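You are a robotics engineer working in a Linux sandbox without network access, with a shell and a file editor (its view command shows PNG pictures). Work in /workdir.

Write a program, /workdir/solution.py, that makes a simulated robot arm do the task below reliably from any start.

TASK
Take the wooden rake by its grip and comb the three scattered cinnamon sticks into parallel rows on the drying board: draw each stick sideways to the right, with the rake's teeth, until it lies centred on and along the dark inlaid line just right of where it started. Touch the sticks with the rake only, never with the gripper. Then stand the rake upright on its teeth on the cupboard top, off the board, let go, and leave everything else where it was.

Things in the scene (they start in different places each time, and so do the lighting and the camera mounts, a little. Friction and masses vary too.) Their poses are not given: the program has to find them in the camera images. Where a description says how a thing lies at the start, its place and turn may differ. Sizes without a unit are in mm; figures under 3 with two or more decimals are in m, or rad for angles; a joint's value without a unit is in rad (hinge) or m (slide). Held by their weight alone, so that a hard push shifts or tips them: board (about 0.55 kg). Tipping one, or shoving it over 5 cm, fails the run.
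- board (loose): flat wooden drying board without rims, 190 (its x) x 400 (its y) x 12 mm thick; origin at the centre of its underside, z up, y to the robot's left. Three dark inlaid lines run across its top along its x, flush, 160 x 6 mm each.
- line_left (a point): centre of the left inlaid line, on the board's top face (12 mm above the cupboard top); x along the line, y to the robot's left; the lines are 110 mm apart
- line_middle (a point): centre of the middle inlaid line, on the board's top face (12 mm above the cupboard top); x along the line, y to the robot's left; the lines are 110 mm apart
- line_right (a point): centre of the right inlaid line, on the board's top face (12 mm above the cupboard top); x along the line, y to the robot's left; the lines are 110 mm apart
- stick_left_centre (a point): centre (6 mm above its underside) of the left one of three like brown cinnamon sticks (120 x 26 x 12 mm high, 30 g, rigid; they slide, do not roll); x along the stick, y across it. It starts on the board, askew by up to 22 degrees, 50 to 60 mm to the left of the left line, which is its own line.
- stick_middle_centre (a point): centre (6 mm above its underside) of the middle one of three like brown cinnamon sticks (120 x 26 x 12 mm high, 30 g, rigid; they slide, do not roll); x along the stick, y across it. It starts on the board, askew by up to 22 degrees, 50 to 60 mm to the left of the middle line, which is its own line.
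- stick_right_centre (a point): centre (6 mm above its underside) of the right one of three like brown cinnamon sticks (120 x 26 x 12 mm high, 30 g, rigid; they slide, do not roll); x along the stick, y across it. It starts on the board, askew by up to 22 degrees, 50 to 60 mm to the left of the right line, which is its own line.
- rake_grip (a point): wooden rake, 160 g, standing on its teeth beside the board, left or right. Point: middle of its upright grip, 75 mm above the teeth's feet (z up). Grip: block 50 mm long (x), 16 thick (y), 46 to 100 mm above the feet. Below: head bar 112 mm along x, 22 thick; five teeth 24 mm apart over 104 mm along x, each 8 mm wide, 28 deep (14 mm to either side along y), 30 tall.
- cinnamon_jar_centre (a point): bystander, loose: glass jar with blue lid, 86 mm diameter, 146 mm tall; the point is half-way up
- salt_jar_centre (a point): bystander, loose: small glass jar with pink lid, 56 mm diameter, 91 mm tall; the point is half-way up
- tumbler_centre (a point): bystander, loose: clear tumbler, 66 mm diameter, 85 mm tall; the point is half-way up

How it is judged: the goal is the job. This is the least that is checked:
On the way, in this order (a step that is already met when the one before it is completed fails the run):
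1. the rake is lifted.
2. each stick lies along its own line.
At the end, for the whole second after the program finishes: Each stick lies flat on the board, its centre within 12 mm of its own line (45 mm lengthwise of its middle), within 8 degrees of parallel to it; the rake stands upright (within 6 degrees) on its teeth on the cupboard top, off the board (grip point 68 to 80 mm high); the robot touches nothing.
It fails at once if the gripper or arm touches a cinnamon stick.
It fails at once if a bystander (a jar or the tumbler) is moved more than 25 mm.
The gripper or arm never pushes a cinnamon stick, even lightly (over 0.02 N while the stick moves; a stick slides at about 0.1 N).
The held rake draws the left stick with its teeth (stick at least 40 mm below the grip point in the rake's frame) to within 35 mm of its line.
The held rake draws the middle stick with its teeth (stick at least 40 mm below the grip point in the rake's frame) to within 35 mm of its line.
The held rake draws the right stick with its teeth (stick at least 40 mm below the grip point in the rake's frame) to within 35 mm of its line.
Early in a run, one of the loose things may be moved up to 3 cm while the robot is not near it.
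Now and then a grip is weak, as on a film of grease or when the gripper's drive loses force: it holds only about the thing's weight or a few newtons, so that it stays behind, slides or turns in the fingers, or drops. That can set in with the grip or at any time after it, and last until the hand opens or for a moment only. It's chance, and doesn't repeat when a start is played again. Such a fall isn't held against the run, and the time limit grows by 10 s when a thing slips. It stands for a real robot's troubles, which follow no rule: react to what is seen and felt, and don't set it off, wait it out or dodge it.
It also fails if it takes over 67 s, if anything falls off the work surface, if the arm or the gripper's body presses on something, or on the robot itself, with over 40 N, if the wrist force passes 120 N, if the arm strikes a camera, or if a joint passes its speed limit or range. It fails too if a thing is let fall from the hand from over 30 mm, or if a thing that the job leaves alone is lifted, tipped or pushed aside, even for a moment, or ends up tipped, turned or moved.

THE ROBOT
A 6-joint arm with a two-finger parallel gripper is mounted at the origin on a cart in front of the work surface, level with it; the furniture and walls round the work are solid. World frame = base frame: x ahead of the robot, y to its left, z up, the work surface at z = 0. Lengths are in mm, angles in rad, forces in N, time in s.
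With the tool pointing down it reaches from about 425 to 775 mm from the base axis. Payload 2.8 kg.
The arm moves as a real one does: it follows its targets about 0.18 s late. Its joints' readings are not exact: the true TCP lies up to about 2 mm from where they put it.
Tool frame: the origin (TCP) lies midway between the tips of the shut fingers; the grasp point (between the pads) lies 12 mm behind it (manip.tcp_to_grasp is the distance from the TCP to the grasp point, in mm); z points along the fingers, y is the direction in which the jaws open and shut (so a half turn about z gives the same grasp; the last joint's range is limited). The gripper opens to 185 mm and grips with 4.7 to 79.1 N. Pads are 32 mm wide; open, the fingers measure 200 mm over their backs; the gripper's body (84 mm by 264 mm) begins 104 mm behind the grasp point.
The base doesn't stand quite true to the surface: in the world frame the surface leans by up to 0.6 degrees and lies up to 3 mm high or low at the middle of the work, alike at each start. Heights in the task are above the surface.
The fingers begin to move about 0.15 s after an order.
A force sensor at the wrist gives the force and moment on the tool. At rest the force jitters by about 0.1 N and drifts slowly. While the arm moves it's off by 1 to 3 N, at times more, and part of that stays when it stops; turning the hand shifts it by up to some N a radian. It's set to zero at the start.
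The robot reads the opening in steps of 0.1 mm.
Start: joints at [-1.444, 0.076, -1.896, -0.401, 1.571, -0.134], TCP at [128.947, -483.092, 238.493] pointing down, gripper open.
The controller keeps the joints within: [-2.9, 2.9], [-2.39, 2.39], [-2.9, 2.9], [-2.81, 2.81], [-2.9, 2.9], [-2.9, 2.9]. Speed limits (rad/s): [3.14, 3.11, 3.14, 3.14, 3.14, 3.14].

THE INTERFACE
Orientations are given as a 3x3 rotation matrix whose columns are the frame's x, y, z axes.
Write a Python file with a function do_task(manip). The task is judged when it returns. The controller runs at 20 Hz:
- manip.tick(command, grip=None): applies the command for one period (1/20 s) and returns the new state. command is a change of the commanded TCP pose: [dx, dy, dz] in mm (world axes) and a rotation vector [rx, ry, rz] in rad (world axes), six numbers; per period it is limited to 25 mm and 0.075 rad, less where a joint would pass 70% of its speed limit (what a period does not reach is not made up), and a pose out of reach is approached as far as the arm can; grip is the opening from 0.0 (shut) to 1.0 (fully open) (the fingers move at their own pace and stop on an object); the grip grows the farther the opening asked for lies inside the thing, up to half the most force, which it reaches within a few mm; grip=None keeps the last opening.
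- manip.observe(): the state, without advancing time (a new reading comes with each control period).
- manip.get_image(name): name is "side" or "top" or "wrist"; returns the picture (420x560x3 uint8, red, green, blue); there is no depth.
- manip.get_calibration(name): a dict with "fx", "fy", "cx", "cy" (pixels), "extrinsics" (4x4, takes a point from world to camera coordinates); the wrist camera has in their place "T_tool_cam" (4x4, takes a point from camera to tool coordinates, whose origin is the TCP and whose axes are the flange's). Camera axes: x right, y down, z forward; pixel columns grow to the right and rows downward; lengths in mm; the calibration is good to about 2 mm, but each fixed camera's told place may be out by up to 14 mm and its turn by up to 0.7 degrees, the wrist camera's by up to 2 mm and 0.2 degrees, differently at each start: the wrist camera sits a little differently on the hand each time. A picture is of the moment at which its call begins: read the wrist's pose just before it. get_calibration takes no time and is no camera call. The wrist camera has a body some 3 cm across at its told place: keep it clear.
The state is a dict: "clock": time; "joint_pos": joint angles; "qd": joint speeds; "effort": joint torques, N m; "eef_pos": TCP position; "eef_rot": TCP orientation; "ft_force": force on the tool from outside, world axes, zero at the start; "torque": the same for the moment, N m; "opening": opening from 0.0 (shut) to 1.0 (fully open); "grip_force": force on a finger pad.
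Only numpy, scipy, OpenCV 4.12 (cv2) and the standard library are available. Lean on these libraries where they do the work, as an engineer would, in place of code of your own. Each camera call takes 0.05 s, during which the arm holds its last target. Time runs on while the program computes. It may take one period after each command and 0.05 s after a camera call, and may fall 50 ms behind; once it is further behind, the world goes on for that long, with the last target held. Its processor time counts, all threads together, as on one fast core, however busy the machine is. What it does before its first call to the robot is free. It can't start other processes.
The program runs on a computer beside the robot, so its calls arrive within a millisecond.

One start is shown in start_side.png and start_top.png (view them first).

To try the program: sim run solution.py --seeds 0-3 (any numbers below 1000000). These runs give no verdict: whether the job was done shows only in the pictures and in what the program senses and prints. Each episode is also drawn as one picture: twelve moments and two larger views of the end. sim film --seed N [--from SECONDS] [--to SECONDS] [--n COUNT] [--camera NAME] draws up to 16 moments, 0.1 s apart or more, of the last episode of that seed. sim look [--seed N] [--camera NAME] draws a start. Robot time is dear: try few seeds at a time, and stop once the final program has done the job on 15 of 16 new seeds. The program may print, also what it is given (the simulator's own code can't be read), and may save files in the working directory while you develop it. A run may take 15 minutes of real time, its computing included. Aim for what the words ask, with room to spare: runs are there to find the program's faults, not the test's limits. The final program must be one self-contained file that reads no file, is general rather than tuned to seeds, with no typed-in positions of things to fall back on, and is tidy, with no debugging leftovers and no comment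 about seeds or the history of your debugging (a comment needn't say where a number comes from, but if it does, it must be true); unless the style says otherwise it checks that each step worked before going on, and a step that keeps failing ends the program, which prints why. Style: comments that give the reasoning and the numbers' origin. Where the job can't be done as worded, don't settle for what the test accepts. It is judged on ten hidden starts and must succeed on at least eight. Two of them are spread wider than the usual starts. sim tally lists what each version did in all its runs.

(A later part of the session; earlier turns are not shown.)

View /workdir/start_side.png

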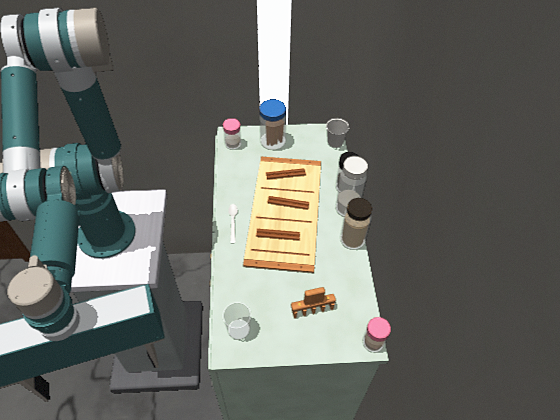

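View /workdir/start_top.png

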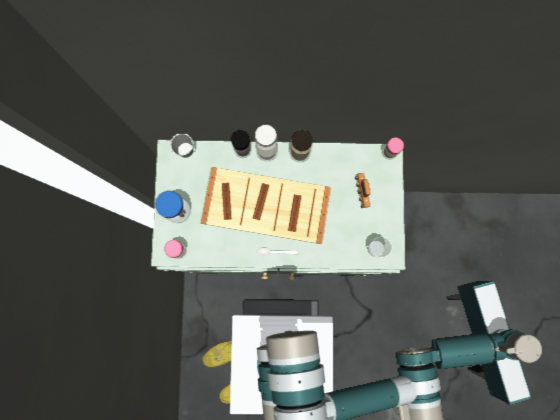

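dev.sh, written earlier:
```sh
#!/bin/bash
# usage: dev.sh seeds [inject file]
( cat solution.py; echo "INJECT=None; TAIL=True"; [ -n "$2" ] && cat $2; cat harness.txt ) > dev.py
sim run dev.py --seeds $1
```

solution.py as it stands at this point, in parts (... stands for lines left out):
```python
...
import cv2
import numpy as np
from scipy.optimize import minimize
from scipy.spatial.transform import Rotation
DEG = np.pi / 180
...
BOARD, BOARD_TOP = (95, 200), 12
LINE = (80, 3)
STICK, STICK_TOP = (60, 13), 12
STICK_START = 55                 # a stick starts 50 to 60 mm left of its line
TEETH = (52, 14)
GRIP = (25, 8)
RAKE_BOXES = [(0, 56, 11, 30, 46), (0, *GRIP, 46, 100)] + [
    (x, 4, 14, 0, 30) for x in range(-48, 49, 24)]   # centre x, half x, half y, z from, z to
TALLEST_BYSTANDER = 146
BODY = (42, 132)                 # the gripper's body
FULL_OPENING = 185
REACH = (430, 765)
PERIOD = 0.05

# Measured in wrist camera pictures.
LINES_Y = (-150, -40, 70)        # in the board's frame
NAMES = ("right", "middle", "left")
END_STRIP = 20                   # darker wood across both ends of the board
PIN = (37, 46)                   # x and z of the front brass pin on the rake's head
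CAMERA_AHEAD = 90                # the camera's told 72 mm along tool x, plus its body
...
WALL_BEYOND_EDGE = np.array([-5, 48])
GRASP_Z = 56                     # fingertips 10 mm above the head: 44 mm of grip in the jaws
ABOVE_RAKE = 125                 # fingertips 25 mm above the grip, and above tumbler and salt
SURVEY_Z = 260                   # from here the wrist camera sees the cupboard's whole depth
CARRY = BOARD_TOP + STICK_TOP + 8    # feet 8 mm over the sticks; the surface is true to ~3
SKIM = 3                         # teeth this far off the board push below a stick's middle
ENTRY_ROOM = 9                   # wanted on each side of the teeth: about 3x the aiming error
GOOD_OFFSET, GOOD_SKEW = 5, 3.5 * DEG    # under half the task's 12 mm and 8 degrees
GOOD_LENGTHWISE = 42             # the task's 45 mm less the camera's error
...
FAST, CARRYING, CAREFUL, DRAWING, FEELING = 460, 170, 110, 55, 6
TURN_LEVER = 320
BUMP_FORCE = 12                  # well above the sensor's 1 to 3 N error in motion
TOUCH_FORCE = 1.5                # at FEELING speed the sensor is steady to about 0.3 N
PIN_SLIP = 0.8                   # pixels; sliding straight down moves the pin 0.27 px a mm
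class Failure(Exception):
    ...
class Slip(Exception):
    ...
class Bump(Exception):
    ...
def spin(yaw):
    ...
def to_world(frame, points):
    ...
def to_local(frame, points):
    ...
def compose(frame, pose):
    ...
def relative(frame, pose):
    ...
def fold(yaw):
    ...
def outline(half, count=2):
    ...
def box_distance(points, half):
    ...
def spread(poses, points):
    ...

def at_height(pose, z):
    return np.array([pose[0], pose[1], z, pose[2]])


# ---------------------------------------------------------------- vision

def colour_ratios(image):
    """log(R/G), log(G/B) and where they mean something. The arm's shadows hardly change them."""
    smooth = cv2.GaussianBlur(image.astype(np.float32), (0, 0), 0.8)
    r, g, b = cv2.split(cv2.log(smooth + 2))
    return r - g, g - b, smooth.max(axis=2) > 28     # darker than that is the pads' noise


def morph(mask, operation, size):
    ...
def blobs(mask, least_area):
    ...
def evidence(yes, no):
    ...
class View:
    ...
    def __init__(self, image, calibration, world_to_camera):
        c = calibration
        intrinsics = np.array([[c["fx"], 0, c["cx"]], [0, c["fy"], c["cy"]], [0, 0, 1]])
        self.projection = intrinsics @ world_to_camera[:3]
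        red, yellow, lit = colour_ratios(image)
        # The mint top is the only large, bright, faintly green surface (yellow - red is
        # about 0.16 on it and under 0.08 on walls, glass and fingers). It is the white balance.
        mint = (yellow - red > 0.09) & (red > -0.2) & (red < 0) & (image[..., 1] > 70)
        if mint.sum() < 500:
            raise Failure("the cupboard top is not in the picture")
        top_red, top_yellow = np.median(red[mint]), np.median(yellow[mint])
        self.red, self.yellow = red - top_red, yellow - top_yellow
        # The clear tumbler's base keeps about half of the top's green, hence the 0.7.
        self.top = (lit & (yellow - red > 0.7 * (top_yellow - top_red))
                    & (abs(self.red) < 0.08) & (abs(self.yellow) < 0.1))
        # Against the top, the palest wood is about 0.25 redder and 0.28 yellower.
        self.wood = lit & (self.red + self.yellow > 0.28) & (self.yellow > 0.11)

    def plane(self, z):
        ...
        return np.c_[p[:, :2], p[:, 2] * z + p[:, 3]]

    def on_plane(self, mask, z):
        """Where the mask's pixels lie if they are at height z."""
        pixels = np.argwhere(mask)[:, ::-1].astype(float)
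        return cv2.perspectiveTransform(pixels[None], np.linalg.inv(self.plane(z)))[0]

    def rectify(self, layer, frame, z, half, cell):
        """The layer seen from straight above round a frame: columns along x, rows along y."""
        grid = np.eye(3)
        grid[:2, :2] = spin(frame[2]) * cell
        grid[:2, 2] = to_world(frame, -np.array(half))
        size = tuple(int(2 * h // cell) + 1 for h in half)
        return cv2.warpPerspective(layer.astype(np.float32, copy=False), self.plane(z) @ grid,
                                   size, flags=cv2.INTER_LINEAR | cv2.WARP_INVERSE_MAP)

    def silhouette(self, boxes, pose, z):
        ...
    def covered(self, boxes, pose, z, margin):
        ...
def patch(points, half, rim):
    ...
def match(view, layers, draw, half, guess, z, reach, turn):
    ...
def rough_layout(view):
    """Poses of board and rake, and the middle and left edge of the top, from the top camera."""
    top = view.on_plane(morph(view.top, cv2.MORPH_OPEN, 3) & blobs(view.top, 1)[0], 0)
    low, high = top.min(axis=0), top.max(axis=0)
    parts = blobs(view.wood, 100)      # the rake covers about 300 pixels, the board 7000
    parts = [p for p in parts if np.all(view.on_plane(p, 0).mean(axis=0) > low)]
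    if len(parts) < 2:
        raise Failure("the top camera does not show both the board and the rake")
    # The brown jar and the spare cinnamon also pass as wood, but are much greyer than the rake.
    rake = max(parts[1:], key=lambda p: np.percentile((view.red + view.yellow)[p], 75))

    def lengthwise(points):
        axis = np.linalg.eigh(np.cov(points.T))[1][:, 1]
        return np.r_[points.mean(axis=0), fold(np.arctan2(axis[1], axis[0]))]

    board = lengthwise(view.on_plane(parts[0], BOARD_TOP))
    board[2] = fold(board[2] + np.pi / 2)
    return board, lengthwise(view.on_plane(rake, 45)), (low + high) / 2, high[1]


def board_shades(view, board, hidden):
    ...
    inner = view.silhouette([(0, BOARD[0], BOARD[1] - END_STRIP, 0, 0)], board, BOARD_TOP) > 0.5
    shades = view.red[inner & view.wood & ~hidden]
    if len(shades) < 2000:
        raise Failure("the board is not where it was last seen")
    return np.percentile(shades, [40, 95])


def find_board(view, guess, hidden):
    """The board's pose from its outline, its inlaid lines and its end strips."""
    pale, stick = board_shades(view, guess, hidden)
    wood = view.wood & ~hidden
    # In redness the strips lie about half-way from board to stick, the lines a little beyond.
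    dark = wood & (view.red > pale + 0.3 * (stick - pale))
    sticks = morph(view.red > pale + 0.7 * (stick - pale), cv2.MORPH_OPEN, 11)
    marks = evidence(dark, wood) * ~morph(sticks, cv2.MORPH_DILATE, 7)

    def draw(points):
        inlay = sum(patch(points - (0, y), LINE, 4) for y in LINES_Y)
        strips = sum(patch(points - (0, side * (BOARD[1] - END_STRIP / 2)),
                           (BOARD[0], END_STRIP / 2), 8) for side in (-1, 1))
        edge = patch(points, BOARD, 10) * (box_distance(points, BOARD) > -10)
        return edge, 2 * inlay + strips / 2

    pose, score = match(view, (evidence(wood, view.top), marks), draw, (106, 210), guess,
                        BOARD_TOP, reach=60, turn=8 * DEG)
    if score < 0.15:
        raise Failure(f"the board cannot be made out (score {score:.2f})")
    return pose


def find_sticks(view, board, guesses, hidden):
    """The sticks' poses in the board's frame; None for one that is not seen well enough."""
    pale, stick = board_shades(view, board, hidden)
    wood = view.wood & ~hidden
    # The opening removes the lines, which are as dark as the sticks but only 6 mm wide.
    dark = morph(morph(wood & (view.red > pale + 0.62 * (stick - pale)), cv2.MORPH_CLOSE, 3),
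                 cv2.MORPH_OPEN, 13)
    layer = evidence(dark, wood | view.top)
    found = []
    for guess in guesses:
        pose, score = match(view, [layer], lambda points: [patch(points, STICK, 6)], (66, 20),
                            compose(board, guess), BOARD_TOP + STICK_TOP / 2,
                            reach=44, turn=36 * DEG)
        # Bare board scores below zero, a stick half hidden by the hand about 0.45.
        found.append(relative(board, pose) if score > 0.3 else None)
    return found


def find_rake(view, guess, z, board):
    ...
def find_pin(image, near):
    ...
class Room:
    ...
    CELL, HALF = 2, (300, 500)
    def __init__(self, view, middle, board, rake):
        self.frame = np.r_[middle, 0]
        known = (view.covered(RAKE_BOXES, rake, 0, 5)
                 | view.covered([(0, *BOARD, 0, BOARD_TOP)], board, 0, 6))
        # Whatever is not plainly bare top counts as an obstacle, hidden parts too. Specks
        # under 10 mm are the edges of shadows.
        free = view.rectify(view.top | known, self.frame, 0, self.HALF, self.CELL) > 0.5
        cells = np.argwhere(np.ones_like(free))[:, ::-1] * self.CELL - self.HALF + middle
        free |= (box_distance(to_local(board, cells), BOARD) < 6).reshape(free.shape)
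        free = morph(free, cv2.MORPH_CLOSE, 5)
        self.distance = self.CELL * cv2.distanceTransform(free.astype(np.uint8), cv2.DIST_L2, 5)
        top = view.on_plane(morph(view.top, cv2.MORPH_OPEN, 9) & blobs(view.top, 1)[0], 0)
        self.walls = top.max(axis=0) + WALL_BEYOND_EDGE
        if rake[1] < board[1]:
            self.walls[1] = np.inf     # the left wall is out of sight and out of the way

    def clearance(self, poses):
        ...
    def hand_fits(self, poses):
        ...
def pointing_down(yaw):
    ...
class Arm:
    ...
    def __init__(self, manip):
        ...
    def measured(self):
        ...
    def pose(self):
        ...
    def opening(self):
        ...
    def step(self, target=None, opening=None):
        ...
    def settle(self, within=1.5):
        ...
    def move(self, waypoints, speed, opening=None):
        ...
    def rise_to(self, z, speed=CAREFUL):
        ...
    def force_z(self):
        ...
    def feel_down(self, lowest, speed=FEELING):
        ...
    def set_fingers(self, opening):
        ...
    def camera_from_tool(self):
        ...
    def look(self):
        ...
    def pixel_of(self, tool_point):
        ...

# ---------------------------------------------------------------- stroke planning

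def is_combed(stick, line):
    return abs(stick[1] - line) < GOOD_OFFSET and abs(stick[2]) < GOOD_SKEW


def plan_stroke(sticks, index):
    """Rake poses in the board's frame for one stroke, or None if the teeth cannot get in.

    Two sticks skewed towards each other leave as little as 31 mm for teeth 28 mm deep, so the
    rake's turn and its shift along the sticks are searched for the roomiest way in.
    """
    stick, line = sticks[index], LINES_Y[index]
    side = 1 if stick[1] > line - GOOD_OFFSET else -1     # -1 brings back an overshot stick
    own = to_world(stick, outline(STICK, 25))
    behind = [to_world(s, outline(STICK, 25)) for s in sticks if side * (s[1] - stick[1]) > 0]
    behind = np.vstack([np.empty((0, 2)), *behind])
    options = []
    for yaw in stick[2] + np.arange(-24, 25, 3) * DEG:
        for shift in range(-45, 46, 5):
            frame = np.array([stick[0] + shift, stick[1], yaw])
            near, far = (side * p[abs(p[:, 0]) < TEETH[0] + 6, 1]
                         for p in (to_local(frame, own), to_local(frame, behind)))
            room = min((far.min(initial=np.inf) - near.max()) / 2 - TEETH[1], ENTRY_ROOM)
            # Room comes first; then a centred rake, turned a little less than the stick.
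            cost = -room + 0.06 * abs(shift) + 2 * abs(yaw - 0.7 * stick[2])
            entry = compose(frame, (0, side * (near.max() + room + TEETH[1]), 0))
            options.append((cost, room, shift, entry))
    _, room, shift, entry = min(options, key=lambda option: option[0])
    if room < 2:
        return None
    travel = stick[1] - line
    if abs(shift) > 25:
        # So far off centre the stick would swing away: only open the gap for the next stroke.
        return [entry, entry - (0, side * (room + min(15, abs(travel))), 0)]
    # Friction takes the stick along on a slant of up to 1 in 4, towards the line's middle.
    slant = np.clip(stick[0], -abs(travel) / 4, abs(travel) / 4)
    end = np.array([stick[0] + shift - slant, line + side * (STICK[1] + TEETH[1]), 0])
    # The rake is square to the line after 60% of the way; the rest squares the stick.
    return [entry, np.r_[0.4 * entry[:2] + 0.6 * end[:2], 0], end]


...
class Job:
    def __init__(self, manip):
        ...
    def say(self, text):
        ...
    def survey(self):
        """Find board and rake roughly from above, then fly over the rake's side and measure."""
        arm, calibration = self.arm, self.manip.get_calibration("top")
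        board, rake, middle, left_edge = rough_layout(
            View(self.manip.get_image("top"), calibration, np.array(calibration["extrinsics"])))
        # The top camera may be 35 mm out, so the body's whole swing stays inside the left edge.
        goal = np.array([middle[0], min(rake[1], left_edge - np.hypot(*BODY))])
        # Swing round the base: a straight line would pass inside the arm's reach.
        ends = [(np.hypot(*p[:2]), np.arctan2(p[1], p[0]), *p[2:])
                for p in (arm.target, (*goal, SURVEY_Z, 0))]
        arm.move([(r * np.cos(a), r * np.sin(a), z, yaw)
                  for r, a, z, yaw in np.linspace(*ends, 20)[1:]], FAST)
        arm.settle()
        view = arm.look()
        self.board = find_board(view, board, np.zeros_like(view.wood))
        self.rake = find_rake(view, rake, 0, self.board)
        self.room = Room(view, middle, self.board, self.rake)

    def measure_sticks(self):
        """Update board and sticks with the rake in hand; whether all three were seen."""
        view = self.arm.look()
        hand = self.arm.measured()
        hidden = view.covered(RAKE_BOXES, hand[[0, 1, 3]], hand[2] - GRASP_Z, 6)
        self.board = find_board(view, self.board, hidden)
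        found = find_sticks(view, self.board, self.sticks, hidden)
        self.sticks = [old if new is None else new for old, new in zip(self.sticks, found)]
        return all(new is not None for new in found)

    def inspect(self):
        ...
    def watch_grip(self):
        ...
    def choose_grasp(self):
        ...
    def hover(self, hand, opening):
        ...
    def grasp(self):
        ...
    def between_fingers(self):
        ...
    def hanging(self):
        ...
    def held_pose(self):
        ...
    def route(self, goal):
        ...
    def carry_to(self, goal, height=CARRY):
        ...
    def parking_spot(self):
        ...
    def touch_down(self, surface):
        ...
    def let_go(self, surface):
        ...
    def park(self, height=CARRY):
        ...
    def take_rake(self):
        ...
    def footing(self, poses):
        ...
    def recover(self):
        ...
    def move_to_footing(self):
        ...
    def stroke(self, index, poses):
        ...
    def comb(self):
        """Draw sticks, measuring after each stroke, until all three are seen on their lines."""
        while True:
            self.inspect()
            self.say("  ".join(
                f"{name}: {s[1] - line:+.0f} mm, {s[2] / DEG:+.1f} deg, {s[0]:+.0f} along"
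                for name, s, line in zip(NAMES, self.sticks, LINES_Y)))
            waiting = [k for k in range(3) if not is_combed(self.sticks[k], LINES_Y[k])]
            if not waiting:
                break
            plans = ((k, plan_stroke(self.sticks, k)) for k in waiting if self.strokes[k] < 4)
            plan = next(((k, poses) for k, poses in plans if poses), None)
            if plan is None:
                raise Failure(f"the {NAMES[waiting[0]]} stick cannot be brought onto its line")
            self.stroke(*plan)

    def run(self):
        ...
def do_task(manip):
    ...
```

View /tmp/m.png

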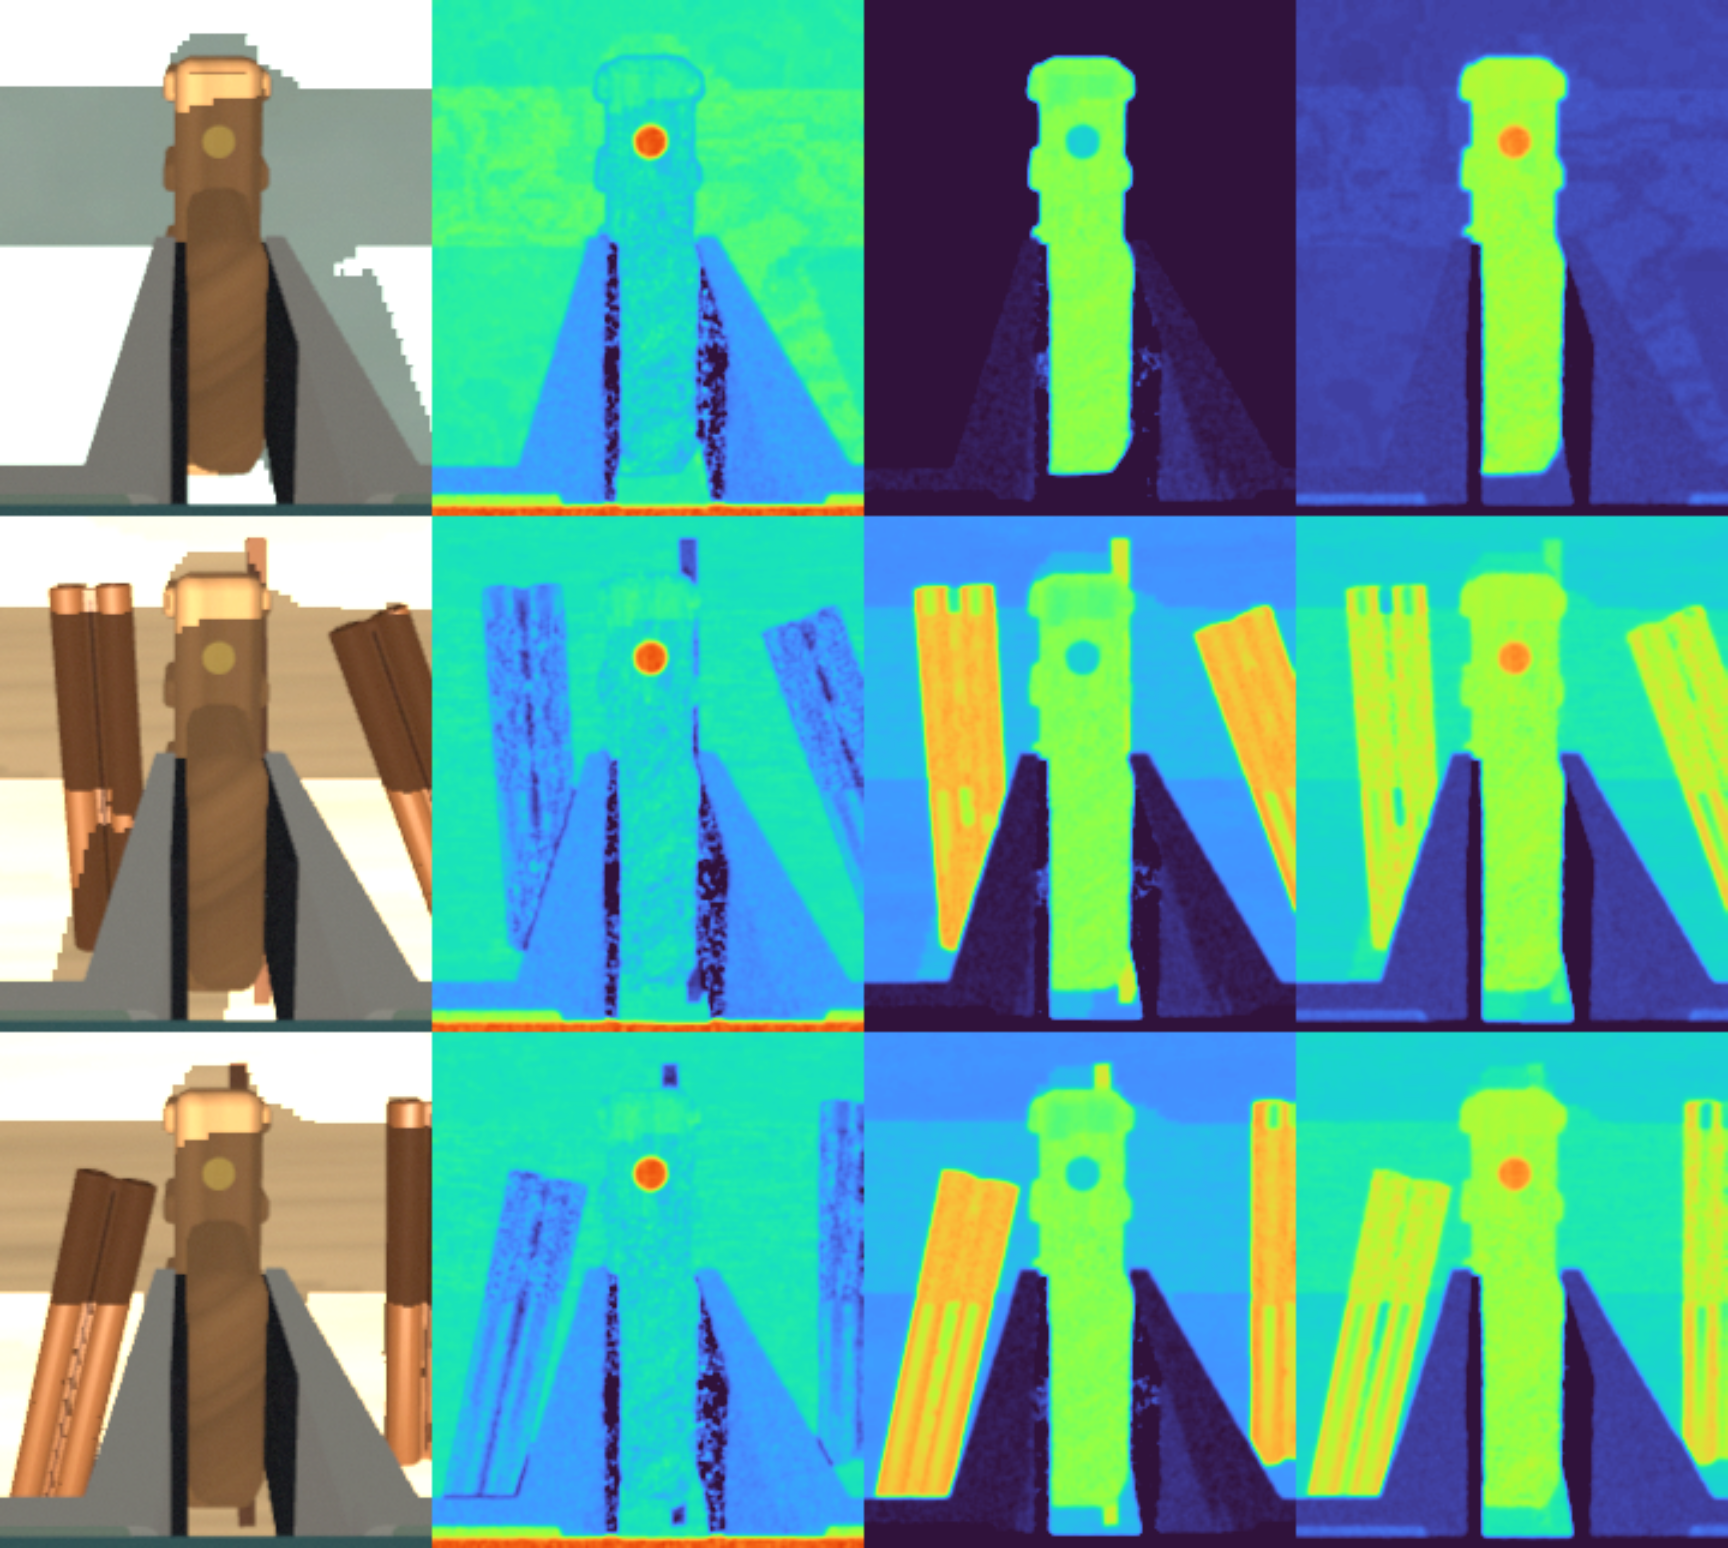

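```bash
cd /workdir; python3 - <<'E'
s=open('solution.py').read()
s=s.replace('''        mint = (yellow - red > 0.09) & (red > -0.2) & (red < 0) & (image[..., 1] > 70)
        if mint.sum() < 500:
            raise Failure("the cupboard top is not in the picture")
''','''        mint = (yellow - red > 0.09) & (red > -0.2) & (red < 0) & (image[..., 1] > 70)
        if mint.sum() < 500:
            raise Failure("the cupboard top is not in the picture")
        # In some light the walls are as green as the top, but only half as bright.
        self.bright = image[..., 1] > 0.7 * np.percentile(image[..., 1][mint], 90)
        mint &= self.bright
''')
s=s.replace('''    def rectify(self''','''    def extent_of_top(self):
        """Least and greatest (x, y) of the cupboard top as far as it is in the picture."""
        parts = blobs(morph(self.top & self.bright, cv2.MORPH_OPEN, 5), 400)
        if not parts:
            raise Failure("the cupboard top is not in the picture")
        points = self.on_plane(np.any(parts, axis=0), 0)
        return points.min(axis=0), points.max(axis=0)

    def rectify(self''')
s=s.replace('''    top = view.on_plane(morph(view.top, cv2.MORPH_OPEN, 3) & blobs(view.top, 1)[0], 0)
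    low, high = top.min(axis=0), top.max(axis=0)
''','''    low, high = view.extent_of_top()
''')
s=s.replace('''        top = view.on_plane(morph(view.top, cv2.MORPH_OPEN, 9) & blobs(view.top, 1)[0], 0)
        self.walls = top.max(axis=0) + WALL_BEYOND_EDGE
''','''        self.walls = view.extent_of_top()[1] + WALL_BEYOND_EDGE
''')
s=s.replace("smooth.max(axis=2) > 28     #","r > np.log(28)             #")
open('solution.py','w').write(s)
E
python3 /tmp/t.py
```

```text
[503.17 -62.51   0.05] [525.75 370.65   0.1 ] [503.88   0.89] 412.7125963247742 0.06067204475402832
[501.63 -50.52   0.03] 0.42376041412353516
[548.58 375.69   0.06] 0.20584559440612793
[714.98 474.06] 0.06390213966369629
[548.99 374.53   0.07]
[503.63 -50.46   0.03] [array([ -3.16, -95.09,   0.35]), array([ 7.13, 12.27,  0.01]), array([-14.07, 126.45,  -0.26])] 0.559542179107666
[290.63 188.61]
[[array([-13.24, -54.65,   0.24]), array([ -5.3 , -95.66,   0.  ]), array([   0., -123.,    0.])], [array([ 6.81, 48.27,  0.01]), array([ 2.72, 11.51,  0.  ]), array([  0., -13.,   0.])], [array([ -5.99, 164.46,  -0.21]), array([ -2.4 , 123.98,   0.  ]), array([ 0., 97.,  0.])]] 0.19447731971740723
[503.63 -50.46   0.03] [array([ -3.76, -96.37,   0.35]), array([ 3.  , 11.01,  0.01]), array([-13.35, 125.24,  -0.25])] 0.5600407123565674
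[290.62 188.59]
22 [485.69  -4.57   0.04] [ 516.94 -299.46    0.68] [478.78   5.  ] 416.74023008308944
Traceback (most recent call last):
  File "/tmp/t.py", line 21, in <module>
    b,r,mid,le=rough_layout(View(I,cal['top'],cal['top']['extrinsics']))
               ~~~~~~~~~~~~^^^^^^^^^^^^^^^^^^^^^^^^^^^^^^^^^^^^^^^^^^^^^
  File "/workdir/solution.py", line 249, in rough_layout
    low, high = view.extent_of_top()
                ~~~~~~~~~~~~~~~~~~^^
  File "/workdir/solution.py", line 189, in extent_of_top
    raise Failure("the cupboard top is not in the picture")
solution.Failure: the cupboard top is not in the picture
```

```bash
cd /workdir; cat > /tmp/t2.py <<'E'
import sys;sys.path.insert(0,'/workdir')
from solution import *
import pickle
np.set_printoptions(precision=2,suppress=True)
cal,L,S=pickle.load(open('dbg/p2.pkl','rb'))
bad=[]
for s in range(148):
    I=cv2.imread(f'pics/look_{s+1 if s<8 else s+3}.png')[...,::-1].copy()
    v=View(I,cal['top'],cal['top']['extrinsics'])
    try:
        b,r,mid,le=rough_layout(v); q=relative(b,r)
        if (225<abs(q[1])<480 and abs(le-mid[1]-410)<25 and abs(b[2])<.3 and abs(r[2])<.7): continue
        print(s,b,r,mid,le)
    except Failure as e: print(s,e)
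    red,y,_=colour_ratios(I); print('  ',I[245:260,200:240].reshape(-1,3).mean(0),np.median(red[245:260,200:240]),np.median(y[245:260,200:240]), I[50:90,300:400].mean((0,1)))
    bad.append(np.hstack([I[...,::-1],np.dstack([v.bright,v.top,v.wood]).astype(np.uint8)*255]))
if bad: cv2.imwrite('/tmp/m.png',np.vstack(bad[:4]))
E
python3 /tmp/t2.py
```

View /tmp/m.png

```text
24 the cupboard top is not in the picture
   [231.64 242.25 233.5 ] -0.04348135 0.035885572 [35.89 35.36 33.66]
103 [483.22 -43.15   0.14] [ 335.75 -246.48   -0.  ] [480.29  23.15] 435.17308315131936
   [215.43 232.51 220.59] -0.07593799 0.051596165 [43.72 43.81 41.48]
140 [500.34 -11.76  -0.13] [670.19 -39.48   1.55] [505.87  56.92] 446.44420227299145
   [181.58 204.12 188.93] -0.115848064 0.076783895 [55.61 56.59 53.99]
```

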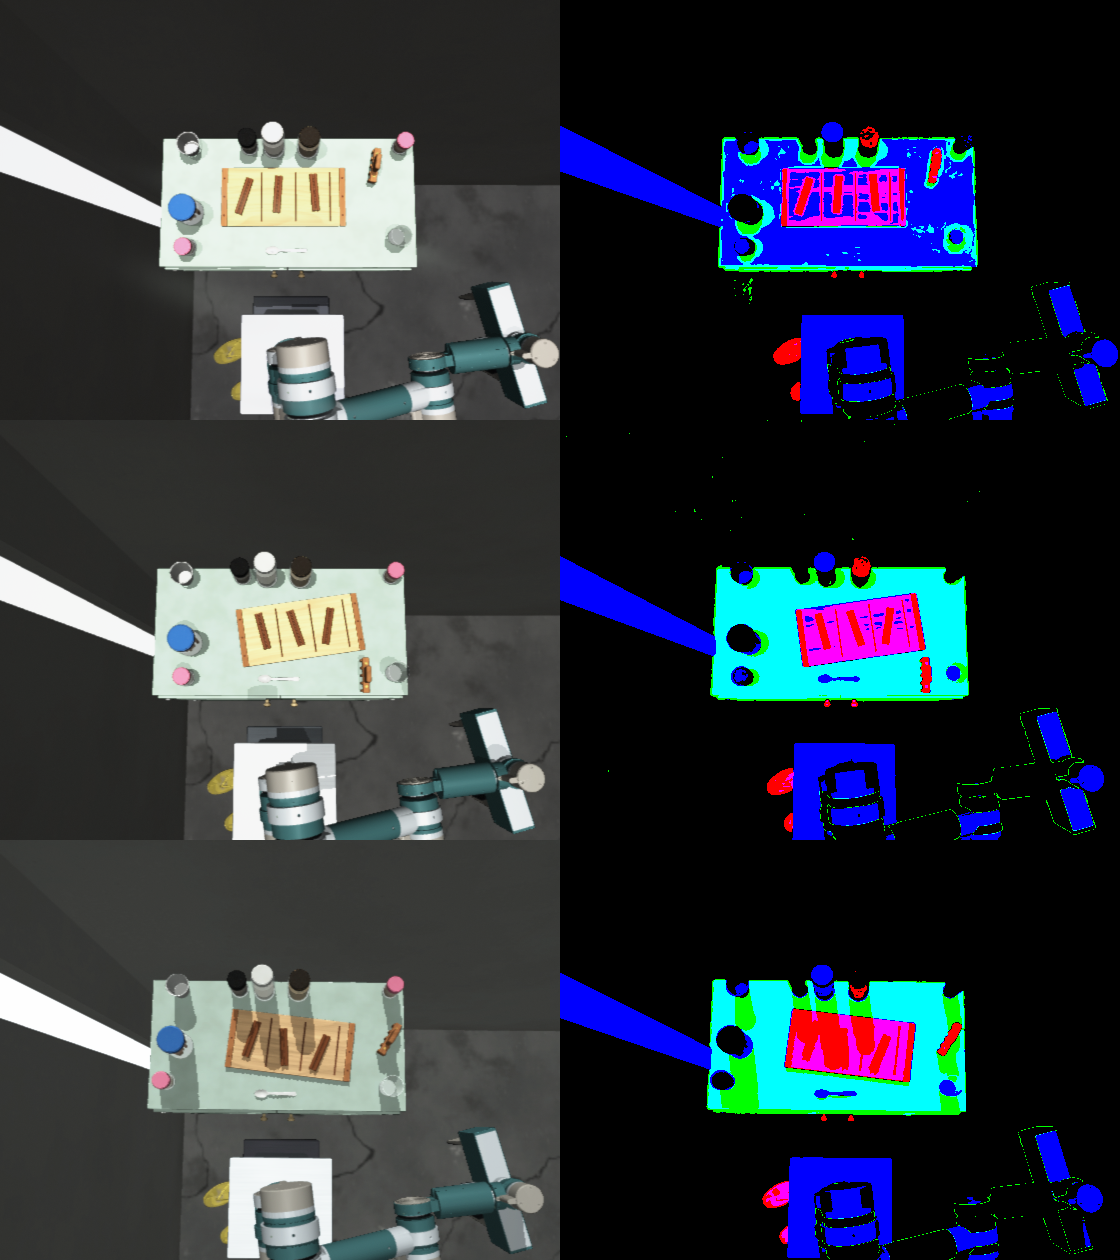

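```bash
cd /workdir; python3 - <<'E'
s=open('solution.py').read()
s=s.replace('''def colour_ratios(image):''','''# The cameras squeeze levels above about 210, which greys bright colours. This shoulder, matched
# by eye to the cupboard top's colour at several exposures, stretches them out again.
LEVELS = np.arange(256, dtype=np.float32)
LEVELS[210:] = 210 - 46 * np.log(1 - (LEVELS[210:] - 210) / 46)


def colour_ratios(image):''')
s=s.replace("cv2.GaussianBlur(image.astype(np.float32), (0, 0), 0.8)","cv2.GaussianBlur(LEVELS[image], (0, 0), 0.8)")
s=s.replace("cv2.MORPH_OPEN, 5), 400)","cv2.MORPH_OPEN, 5), 150)")
s=s.replace("if np.all(view.on_plane(p, 0).mean(axis=0) > low)]","if view.on_plane(p, 0)[:, 0].mean() > low[0]]    # not the floor")
s=s.replace("REACH = (430, 765)","REACH = (415, 775)")
open('solution.py','w').write(s)
E
python3 /tmp/t2.py; ./dev.sh 1-3
```

```text
103 [484.96 -42.78   0.13] [ 336.06 -246.44   -0.  ] [480.29  23.15] 435.17308315131936
   [215.43 232.51 220.59] -0.10942173 0.08032298 [43.72 43.81 41.48]
seed 1: stopped at 37.38 s: the program stopped with an error, or used up its computing time (37.38 s, 0.53 s of it while the program computed)
  peaks (forces smoothed over 0.04 s; joint_speed as a share of its limit): {'wrist_N': 7.34, 'joint_speed': 0.32}
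  printed:
    Traceback (most recent call last):
      File "/workdir/dev.py", line 946, in do_task
        pickle.dump((cal,_m.I,_m.S,_log),open(fn,'wb')); print(fn)
        ~~~~~~~~~~~^^^^^^^^^^^^^^^^^^^^^^^^^^^^^^^^^^^^
    OSError: [Errno 27] File too large
      9.1 s  right: +59 mm, -3.5 deg, -27 along  middle: +51 mm, +1.5 deg, +1 along  left: +55 mm, -4.0 deg, -6 along
     16.1 s  right: +0 mm, -0.5 deg, -12 along  middle: +51 mm, +1.5 deg, +0 along  left: +55 mm, -4.0 deg, -6 along
     23.2 s  right: -1 mm, -0.5 deg, +2 along  middle: +1 mm, -0.5 deg, +2 along  left: +54 mm, -4.0 deg, -6 along
     30.8 s  right: -1 mm, +0.0 deg, +2 along  middle: +1 mm, +0.0 deg, +3 along  left: +2 mm, +0.0 deg, -3 along
     37.2 s  done: the sticks lie on their lines and the rake stands beside the board
seed 2: stopped at 24.99 s: the program stopped with an error, or used up its computing time (24.99 s, 0.69 s of it while the program computed)
  peaks (forces smoothed over 0.04 s; joint_speed as a share of its limit): {'wrist_N': 3.31, 'joint_speed': 0.29}
  printed:
    Traceback (most recent call last):
      File "/workdir/dev.py", line 946, in do_task
        pickle.dump((cal,_m.I,_m.S,_log),open(fn,'wb')); print(fn)
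        ~~~~~~~~~~~^^^^^^^^^^^^^^^^^^^^^^^^^^^^^^^^^^^^
    OSError: [Errno 27] File too large
      8.4 s  right: +57 mm, +6.0 deg, -3 along  middle: +58 mm, -15.0 deg, -8 along  left: +59 mm, -20.0 deg, -1 along
     15.6 s  right: -2 mm, +0.0 deg, -0 along  middle: +57 mm, -16.5 deg, -9 along  left: +59 mm, -18.5 deg, -1 along
    Stopped: not all three sticks can be seen on the board
seed 3: stopped at 49.11 s: the program stopped with an error, or used up its computing time (49.11 s, 0.41 s of it while the program computed)
  peaks (forces smoothed over 0.04 s; joint_speed as a share of its limit): {'wrist_N': 6.43, 'joint_speed': 0.49}
  printed:
    Traceback (most recent call last):
      File "/workdir/dev.py", line 946, in do_task
        pickle.dump((cal,_m.I,_m.S,_log),open(fn,'wb')); print(fn)
        ~~~~~~~~~~~^^^^^^^^^^^^^^^^^^^^^^^^^^^^^^^^^^^^
    OSError: [Errno 27] File too large
      6.8 s  the rake is too near the wall: moving it out by the ends of its grip
     19.8 s  right: +53 mm, +20.0 deg, -10 along  middle: +52 mm, +0.5 deg, +5 along  left: +56 mm, -15.0 deg, -14 along
     27.1 s  right: -1 mm, -0.5 deg, +5 along  middle: +52 mm, +1.0 deg, +5 along  left: +56 mm, -15.0 deg, -14 along
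     34.2 s  right: -2 mm, +0.0 deg, +6 along  middle: -1 mm, +0.5 deg, -18 along  left: +55 mm, -14.5 deg, -14 along
     42.2 s  right: -2 mm, +0.0 deg, +6 along  middle: -1 mm, +0.5 deg, -18 along  left: -0 mm, +0.0 deg, -10 along
     49.0 s  done: the sticks lie on their lines and the rake stands beside the board
seed 1 drawn, picture: /workdir/pics/film_8_1.png
seed 2 drawn, picture: /workdir/pics/film_8_2.png
seed 3 drawn, picture: /workdir/pics/film_8_3.png
3 run
```

```bash
cd /workdir; rm dbg/r_*; python3 - <<'E'
s=open('harness.txt').read()
s=s.replace("pickle.dump((cal,_m.I,","""pins={l[1] for l in _log if l[0]=='find_pin'}
        I=[(n,st,cv2.imencode('.jpg',im,[1,70])[1] if k in pins else im) for k,(n,st,im) in enumerate(_m.I)]
        pickle.dump((cal,I,""")
open('harness.txt','w').write(s)
E
./dev.sh 2
cat > /tmp/lib.py <<'E'
import sys;sys.path.insert(0,'/workdir')
from solution import *
import pickle,time,glob,os
np.set_printoptions(precision=2,suppress=True,linewidth=160)
def load(f=None):
    f=f or max(glob.glob('/workdir/dbg/r_*'),key=os.path.getmtime)
    if not f.endswith('pkl'): f=f'/workdir/dbg/r_{f}.pkl'
    cal,I,S,log=pickle.load(open(f,'rb'))
    return cal,[(n,s,im if im.ndim==3 else cv2.imdecode(im,1)) for n,s,im in I],S,log
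def wv(cal,i):
    T=np.eye(4);T[:3,:3]=i[1]['eef_rot'];T[:3,3]=i[1]['eef_pos']
    return View(i[2],cal['wrist'],np.linalg.inv(T@cal['wrist']['T_tool_cam']))
def sheet(ims,n=3):
    ims=list(ims)+[np.zeros_like(ims[0])]*(-len(ims)%n)
    cv2.imwrite('/tmp/m.png',np.vstack([np.hstack(ims[i:i+n]) for i in range(0,len(ims),n)])[...,::-1])
def draw(v,im,pose,half,z,c=(0,0,255)):
    p=cv2.perspectiveTransform(to_world(pose,outline(half)[[0,1,3,2]])[None],v.plane(z))[0]
    cv2.polylines(im,[(p*16).astype(np.int32)],True,c,1,cv2.LINE_AA,4)
E
cat > /tmp/show.py <<'E'
from lib import *
cal,I,S,log=load(sys.argv[1] if len(sys.argv)>1 else None)
ims={}
for name,k,_,r,t in log:
    if name in('find_pin','plan_stroke','rough_layout'): continue
    print(name,k,round(I[k][1]['clock'],2),r,round(t,2))
    v=wv(cal,I[k]); im=ims.setdefault(k,I[k][2].copy())
    if isinstance(r,str): continue
    if name=='find_board':
        b=r; draw(v,im,r,BOARD,12)
        for y in LINES_Y: draw(v,im,compose(b,(0,y,0)),LINE,12,(0,255,255))
    if name=='find_rake': draw(v,im,r,(56,11),46,(255,0,255))
    if name=='find_sticks':
        for s in r:
            if s is not None: draw(v,im,compose(b,s),STICK,18,(0,255,0))
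P=np.array([r for n,k,_,r,t in log if n=='find_pin' and r is not None]);
if len(P):print('pin',P[0],(P-P[0]).min(0),(P-P[0]).max(0))
sheet(list(ims.values())+[i[2] for i in I[-2:]])
E
cd /tmp; python3 show.py
```

View /tmp/m.png

```text
seed 2: ran (26.47 s, 0.77 s of it while the program computed)
  peaks (forces smoothed over 0.04 s; joint_speed as a share of its limit): {'wrist_N': 3.38, 'joint_speed': 0.29}
  printed:
      8.5 s  right: +57 mm, +6.0 deg, -3 along  middle: +58 mm, -16.5 deg, -10 along  left: +59 mm, -20.0 deg, -1 along
     15.7 s  right: -2 mm, +0.0 deg, -0 along  middle: +57 mm, -15.0 deg, -9 along  left: +59 mm, -18.5 deg, -1 along
    Stopped: not all three sticks can be seen on the board
    dbg/r_2183259.pkl
seed 2 drawn, picture: /workdir/pics/film_9_2.png
1 run
match 1 1.85 (array([512.17,   6.71,  -0.17]), np.float64(0.47427666572449056)) 0.34
find_board 1 1.85 [512.17   6.71  -0.17] 0.35
match 1 1.85 (array([ 602.86, -301.22,    0.08]), np.float64(0.9103194385790583)) 0.03
find_rake 1 1.85 [ 602.63 -301.23    0.09] 0.18
match 2 3.38 (array([ 601.54, -300.32,    0.08]), np.float64(0.9233288179773693)) 0.02
find_rake 2 3.38 [ 602.24 -300.38    0.09] 0.11
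match 20 8.53 (array([511.19,   6.89,  -0.17]), np.float64(0.6436646019091914)) 0.37
find_board 20 8.53 [511.19   6.89  -0.17] 0.38
match 20 8.53 (array([492.67, -84.63,  -0.06]), np.float64(0.9195240273497689)) 0.04
match 20 8.53 (array([504.63,  25.99,  -0.45]), np.float64(0.7828965922848338)) 0.04
match 20 8.53 (array([532.  , 134.65,  -0.51]), np.float64(0.3490663864736958)) 0.03
find_sticks 20 8.53 [array([ -3.19, -93.32,   0.1 ]), array([-9.61, 17.76, -0.29]), array([ -0.51, 129.44,  -0.35])] 0.11
match 56 15.68 (array([511.35,   7.88,  -0.17]), np.float64(0.582761750970013)) 0.26
find_board 56 15.68 [511.35   7.88  -0.17] 0.27
match 56 15.68 (array([ 486.32, -142.05,   -0.17]), np.float64(0.9874282894012767)) 0.02
match 56 15.68 (array([505.71,  26.56,  -0.43]), np.float64(0.7681944578197227)) 0.02
match 56 15.68 (array([532.17, 135.64,  -0.49]), np.float64(0.31233061165529385)) 0.02
find_sticks 56 15.68 [array([  -0., -152.,    0.]), array([-8.65, 17.5 , -0.26]), array([ -0.51, 129.44,  -0.32])] 0.07
match 94 23.24 (array([511.35,   7.88,  -0.17]), np.float64(0.6255236504933577)) 0.27
find_board 94 23.24 [511.35   7.88  -0.17] 0.28
match 94 23.24 (array([ 484.35, -141.72,   -0.16]), np.float64(0.8732184129429892)) 0.03
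match 94 23.24 (array([501.65, -32.08,  -0.16]), np.float64(0.7981080889087663)) 0.03
match 94 23.24 (array([531.68, 134.77,  -0.51]), np.float64(0.23754892485692272)) 0.02
find_sticks 94 23.24 [array([  -2.  , -152.  ,    0.01]), array([ -2.99, -41.01,   0.01]), None] 0.09
match 98 24.02 (array([511.35,   7.88,  -0.17]), np.float64(0.6584261055579824)) 0.26
find_board 98 24.02 [511.35   7.88  -0.17] 0.27
match 98 24.02 (array([ 485.33, -141.88,   -0.17]), np.float64(0.9216817941063175)) 0.02
match 98 24.02 (array([500.87, -30.93,  -0.17]), np.float64(0.35305483046170494)) 0.02
match 98 24.02 (array([531.68, 134.77,  -0.51]), np.float64(0.2794428757153863)) 0.02
find_sticks 98 24.02 [array([  -1., -152.,    0.]), array([ -3.95, -40.  ,  -0.01]), None] 0.07
match 103 24.93 (array([511.35,   7.88,  -0.17]), np.float64(0.5197769652401264)) 0.24
find_board 103 24.93 [511.35   7.88  -0.17] 0.25
match 103 24.93 (array([ 486.32, -142.05,   -0.17]), np.float64(0.984232524625798)) 0.02
match 103 24.93 (array([490.87, -30.18,  -0.16]), np.float64(0.265484674224081)) 0.02
match 103 24.93 (array([532.17, 135.64,  -0.5 ]), np.float64(0.5279881995652652)) 0.02
find_sticks 103 24.93 [array([  -0.  , -152.01,   -0.01]), None, array([ -0.51, 129.44,  -0.33])] 0.07
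pin [291.72 190.26] [-0.07 -0.06] [0.05 0.08]
```

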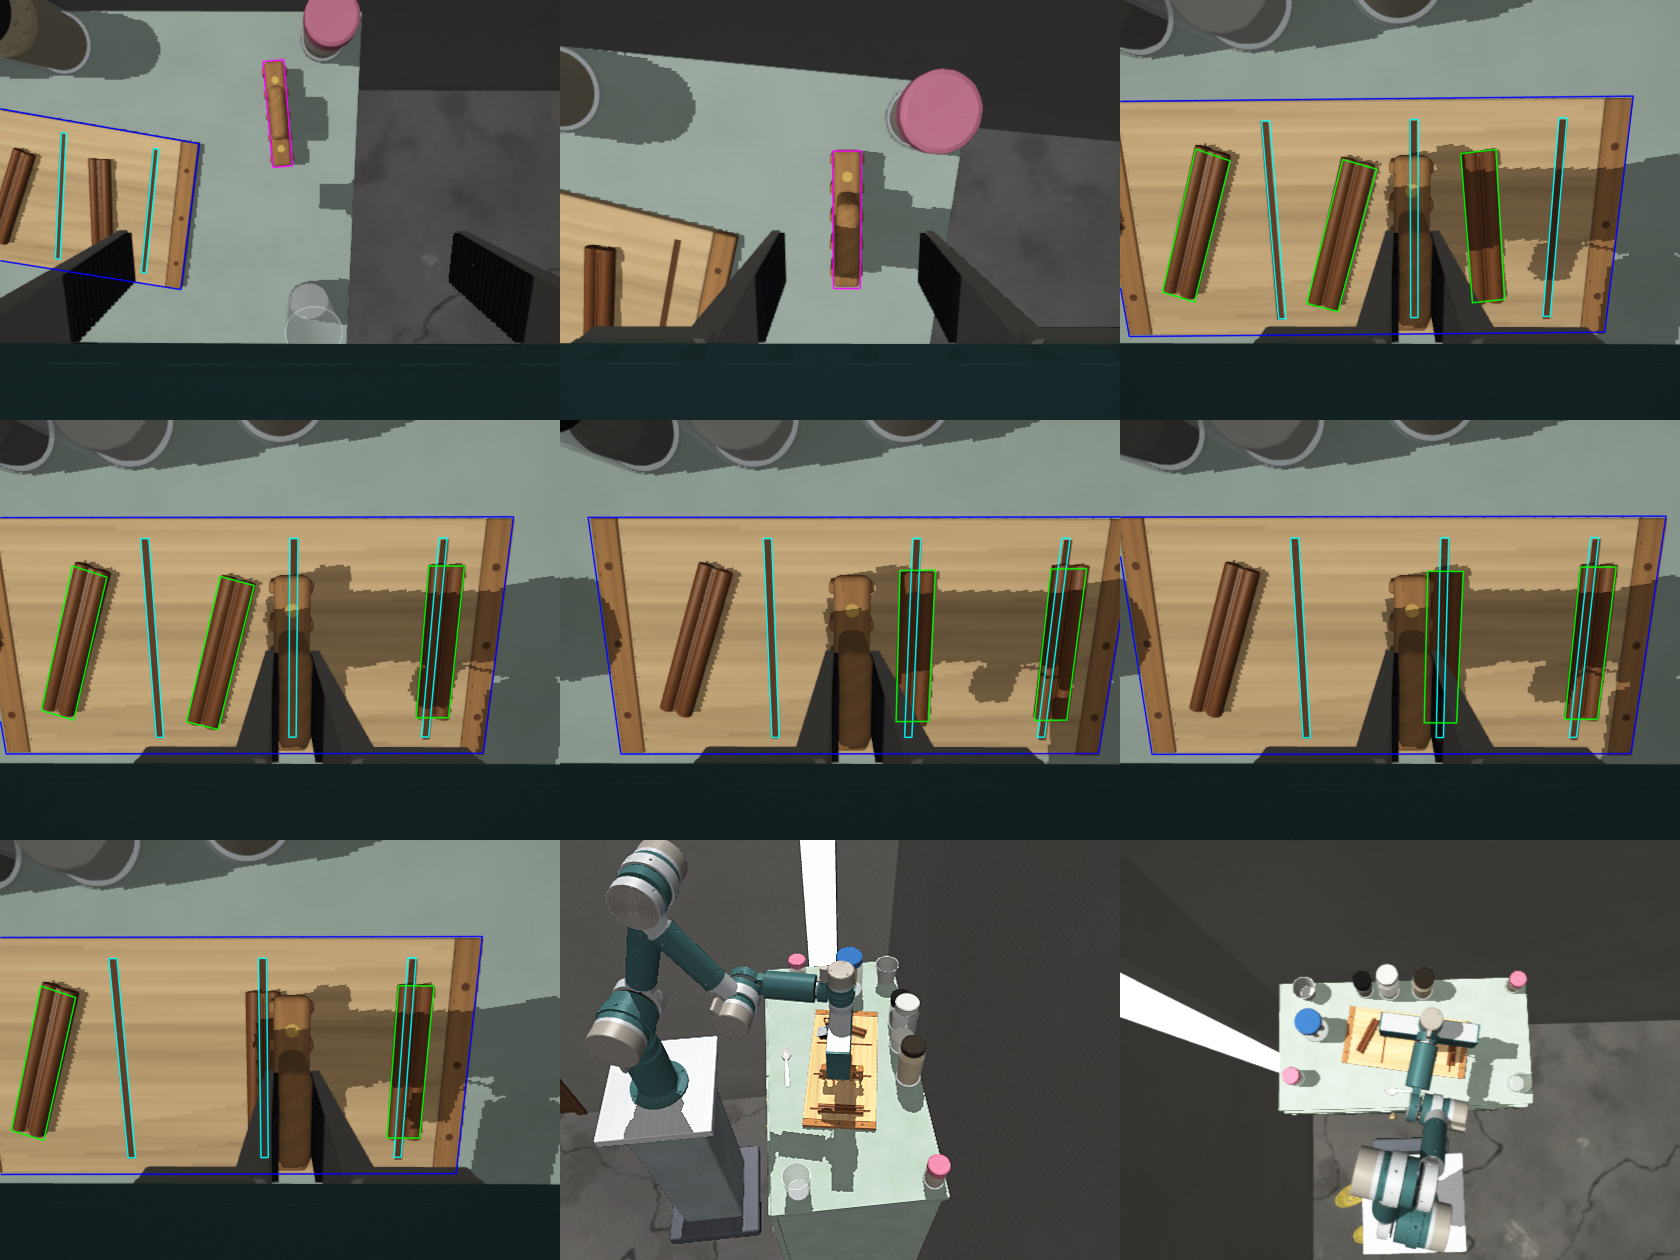

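```bash
cd /tmp; cat > t3.py <<'E'
from lib import *
cal,I,S,log=load(); ims=[]
for name,k,_,r,t in log:
    if name=='find_board' and k>5:
        v=wv(cal,I[k]); s=I[k][1]; p=s['eef_pos']; yaw=np.arctan2(s['eef_rot'][1,0],s['eef_rot'][0,0])
        h=v.covered(RAKE_BOXES,np.r_[p[:2],yaw],p[2]-56,6); a,b=board_shades(v,r,h); print(a,b)
        ims.append(cv2.applyColorMap((((v.red-a)/(b-a)*200+25).clip(0,255)*~h).astype(np.uint8),cv2.COLORMAP_TURBO)[...,::-1])
sheet(ims[:3])
E
python3 t3.py
```

View /tmp/m.png

```text
0.2567462921142578 0.6067602634429932
0.257829475402832 0.6147509336471557
0.2607295513153076 0.6230804204940796
0.2609748840332031 0.6172716498374938
0.25999903678894043 0.6118227243423461
```

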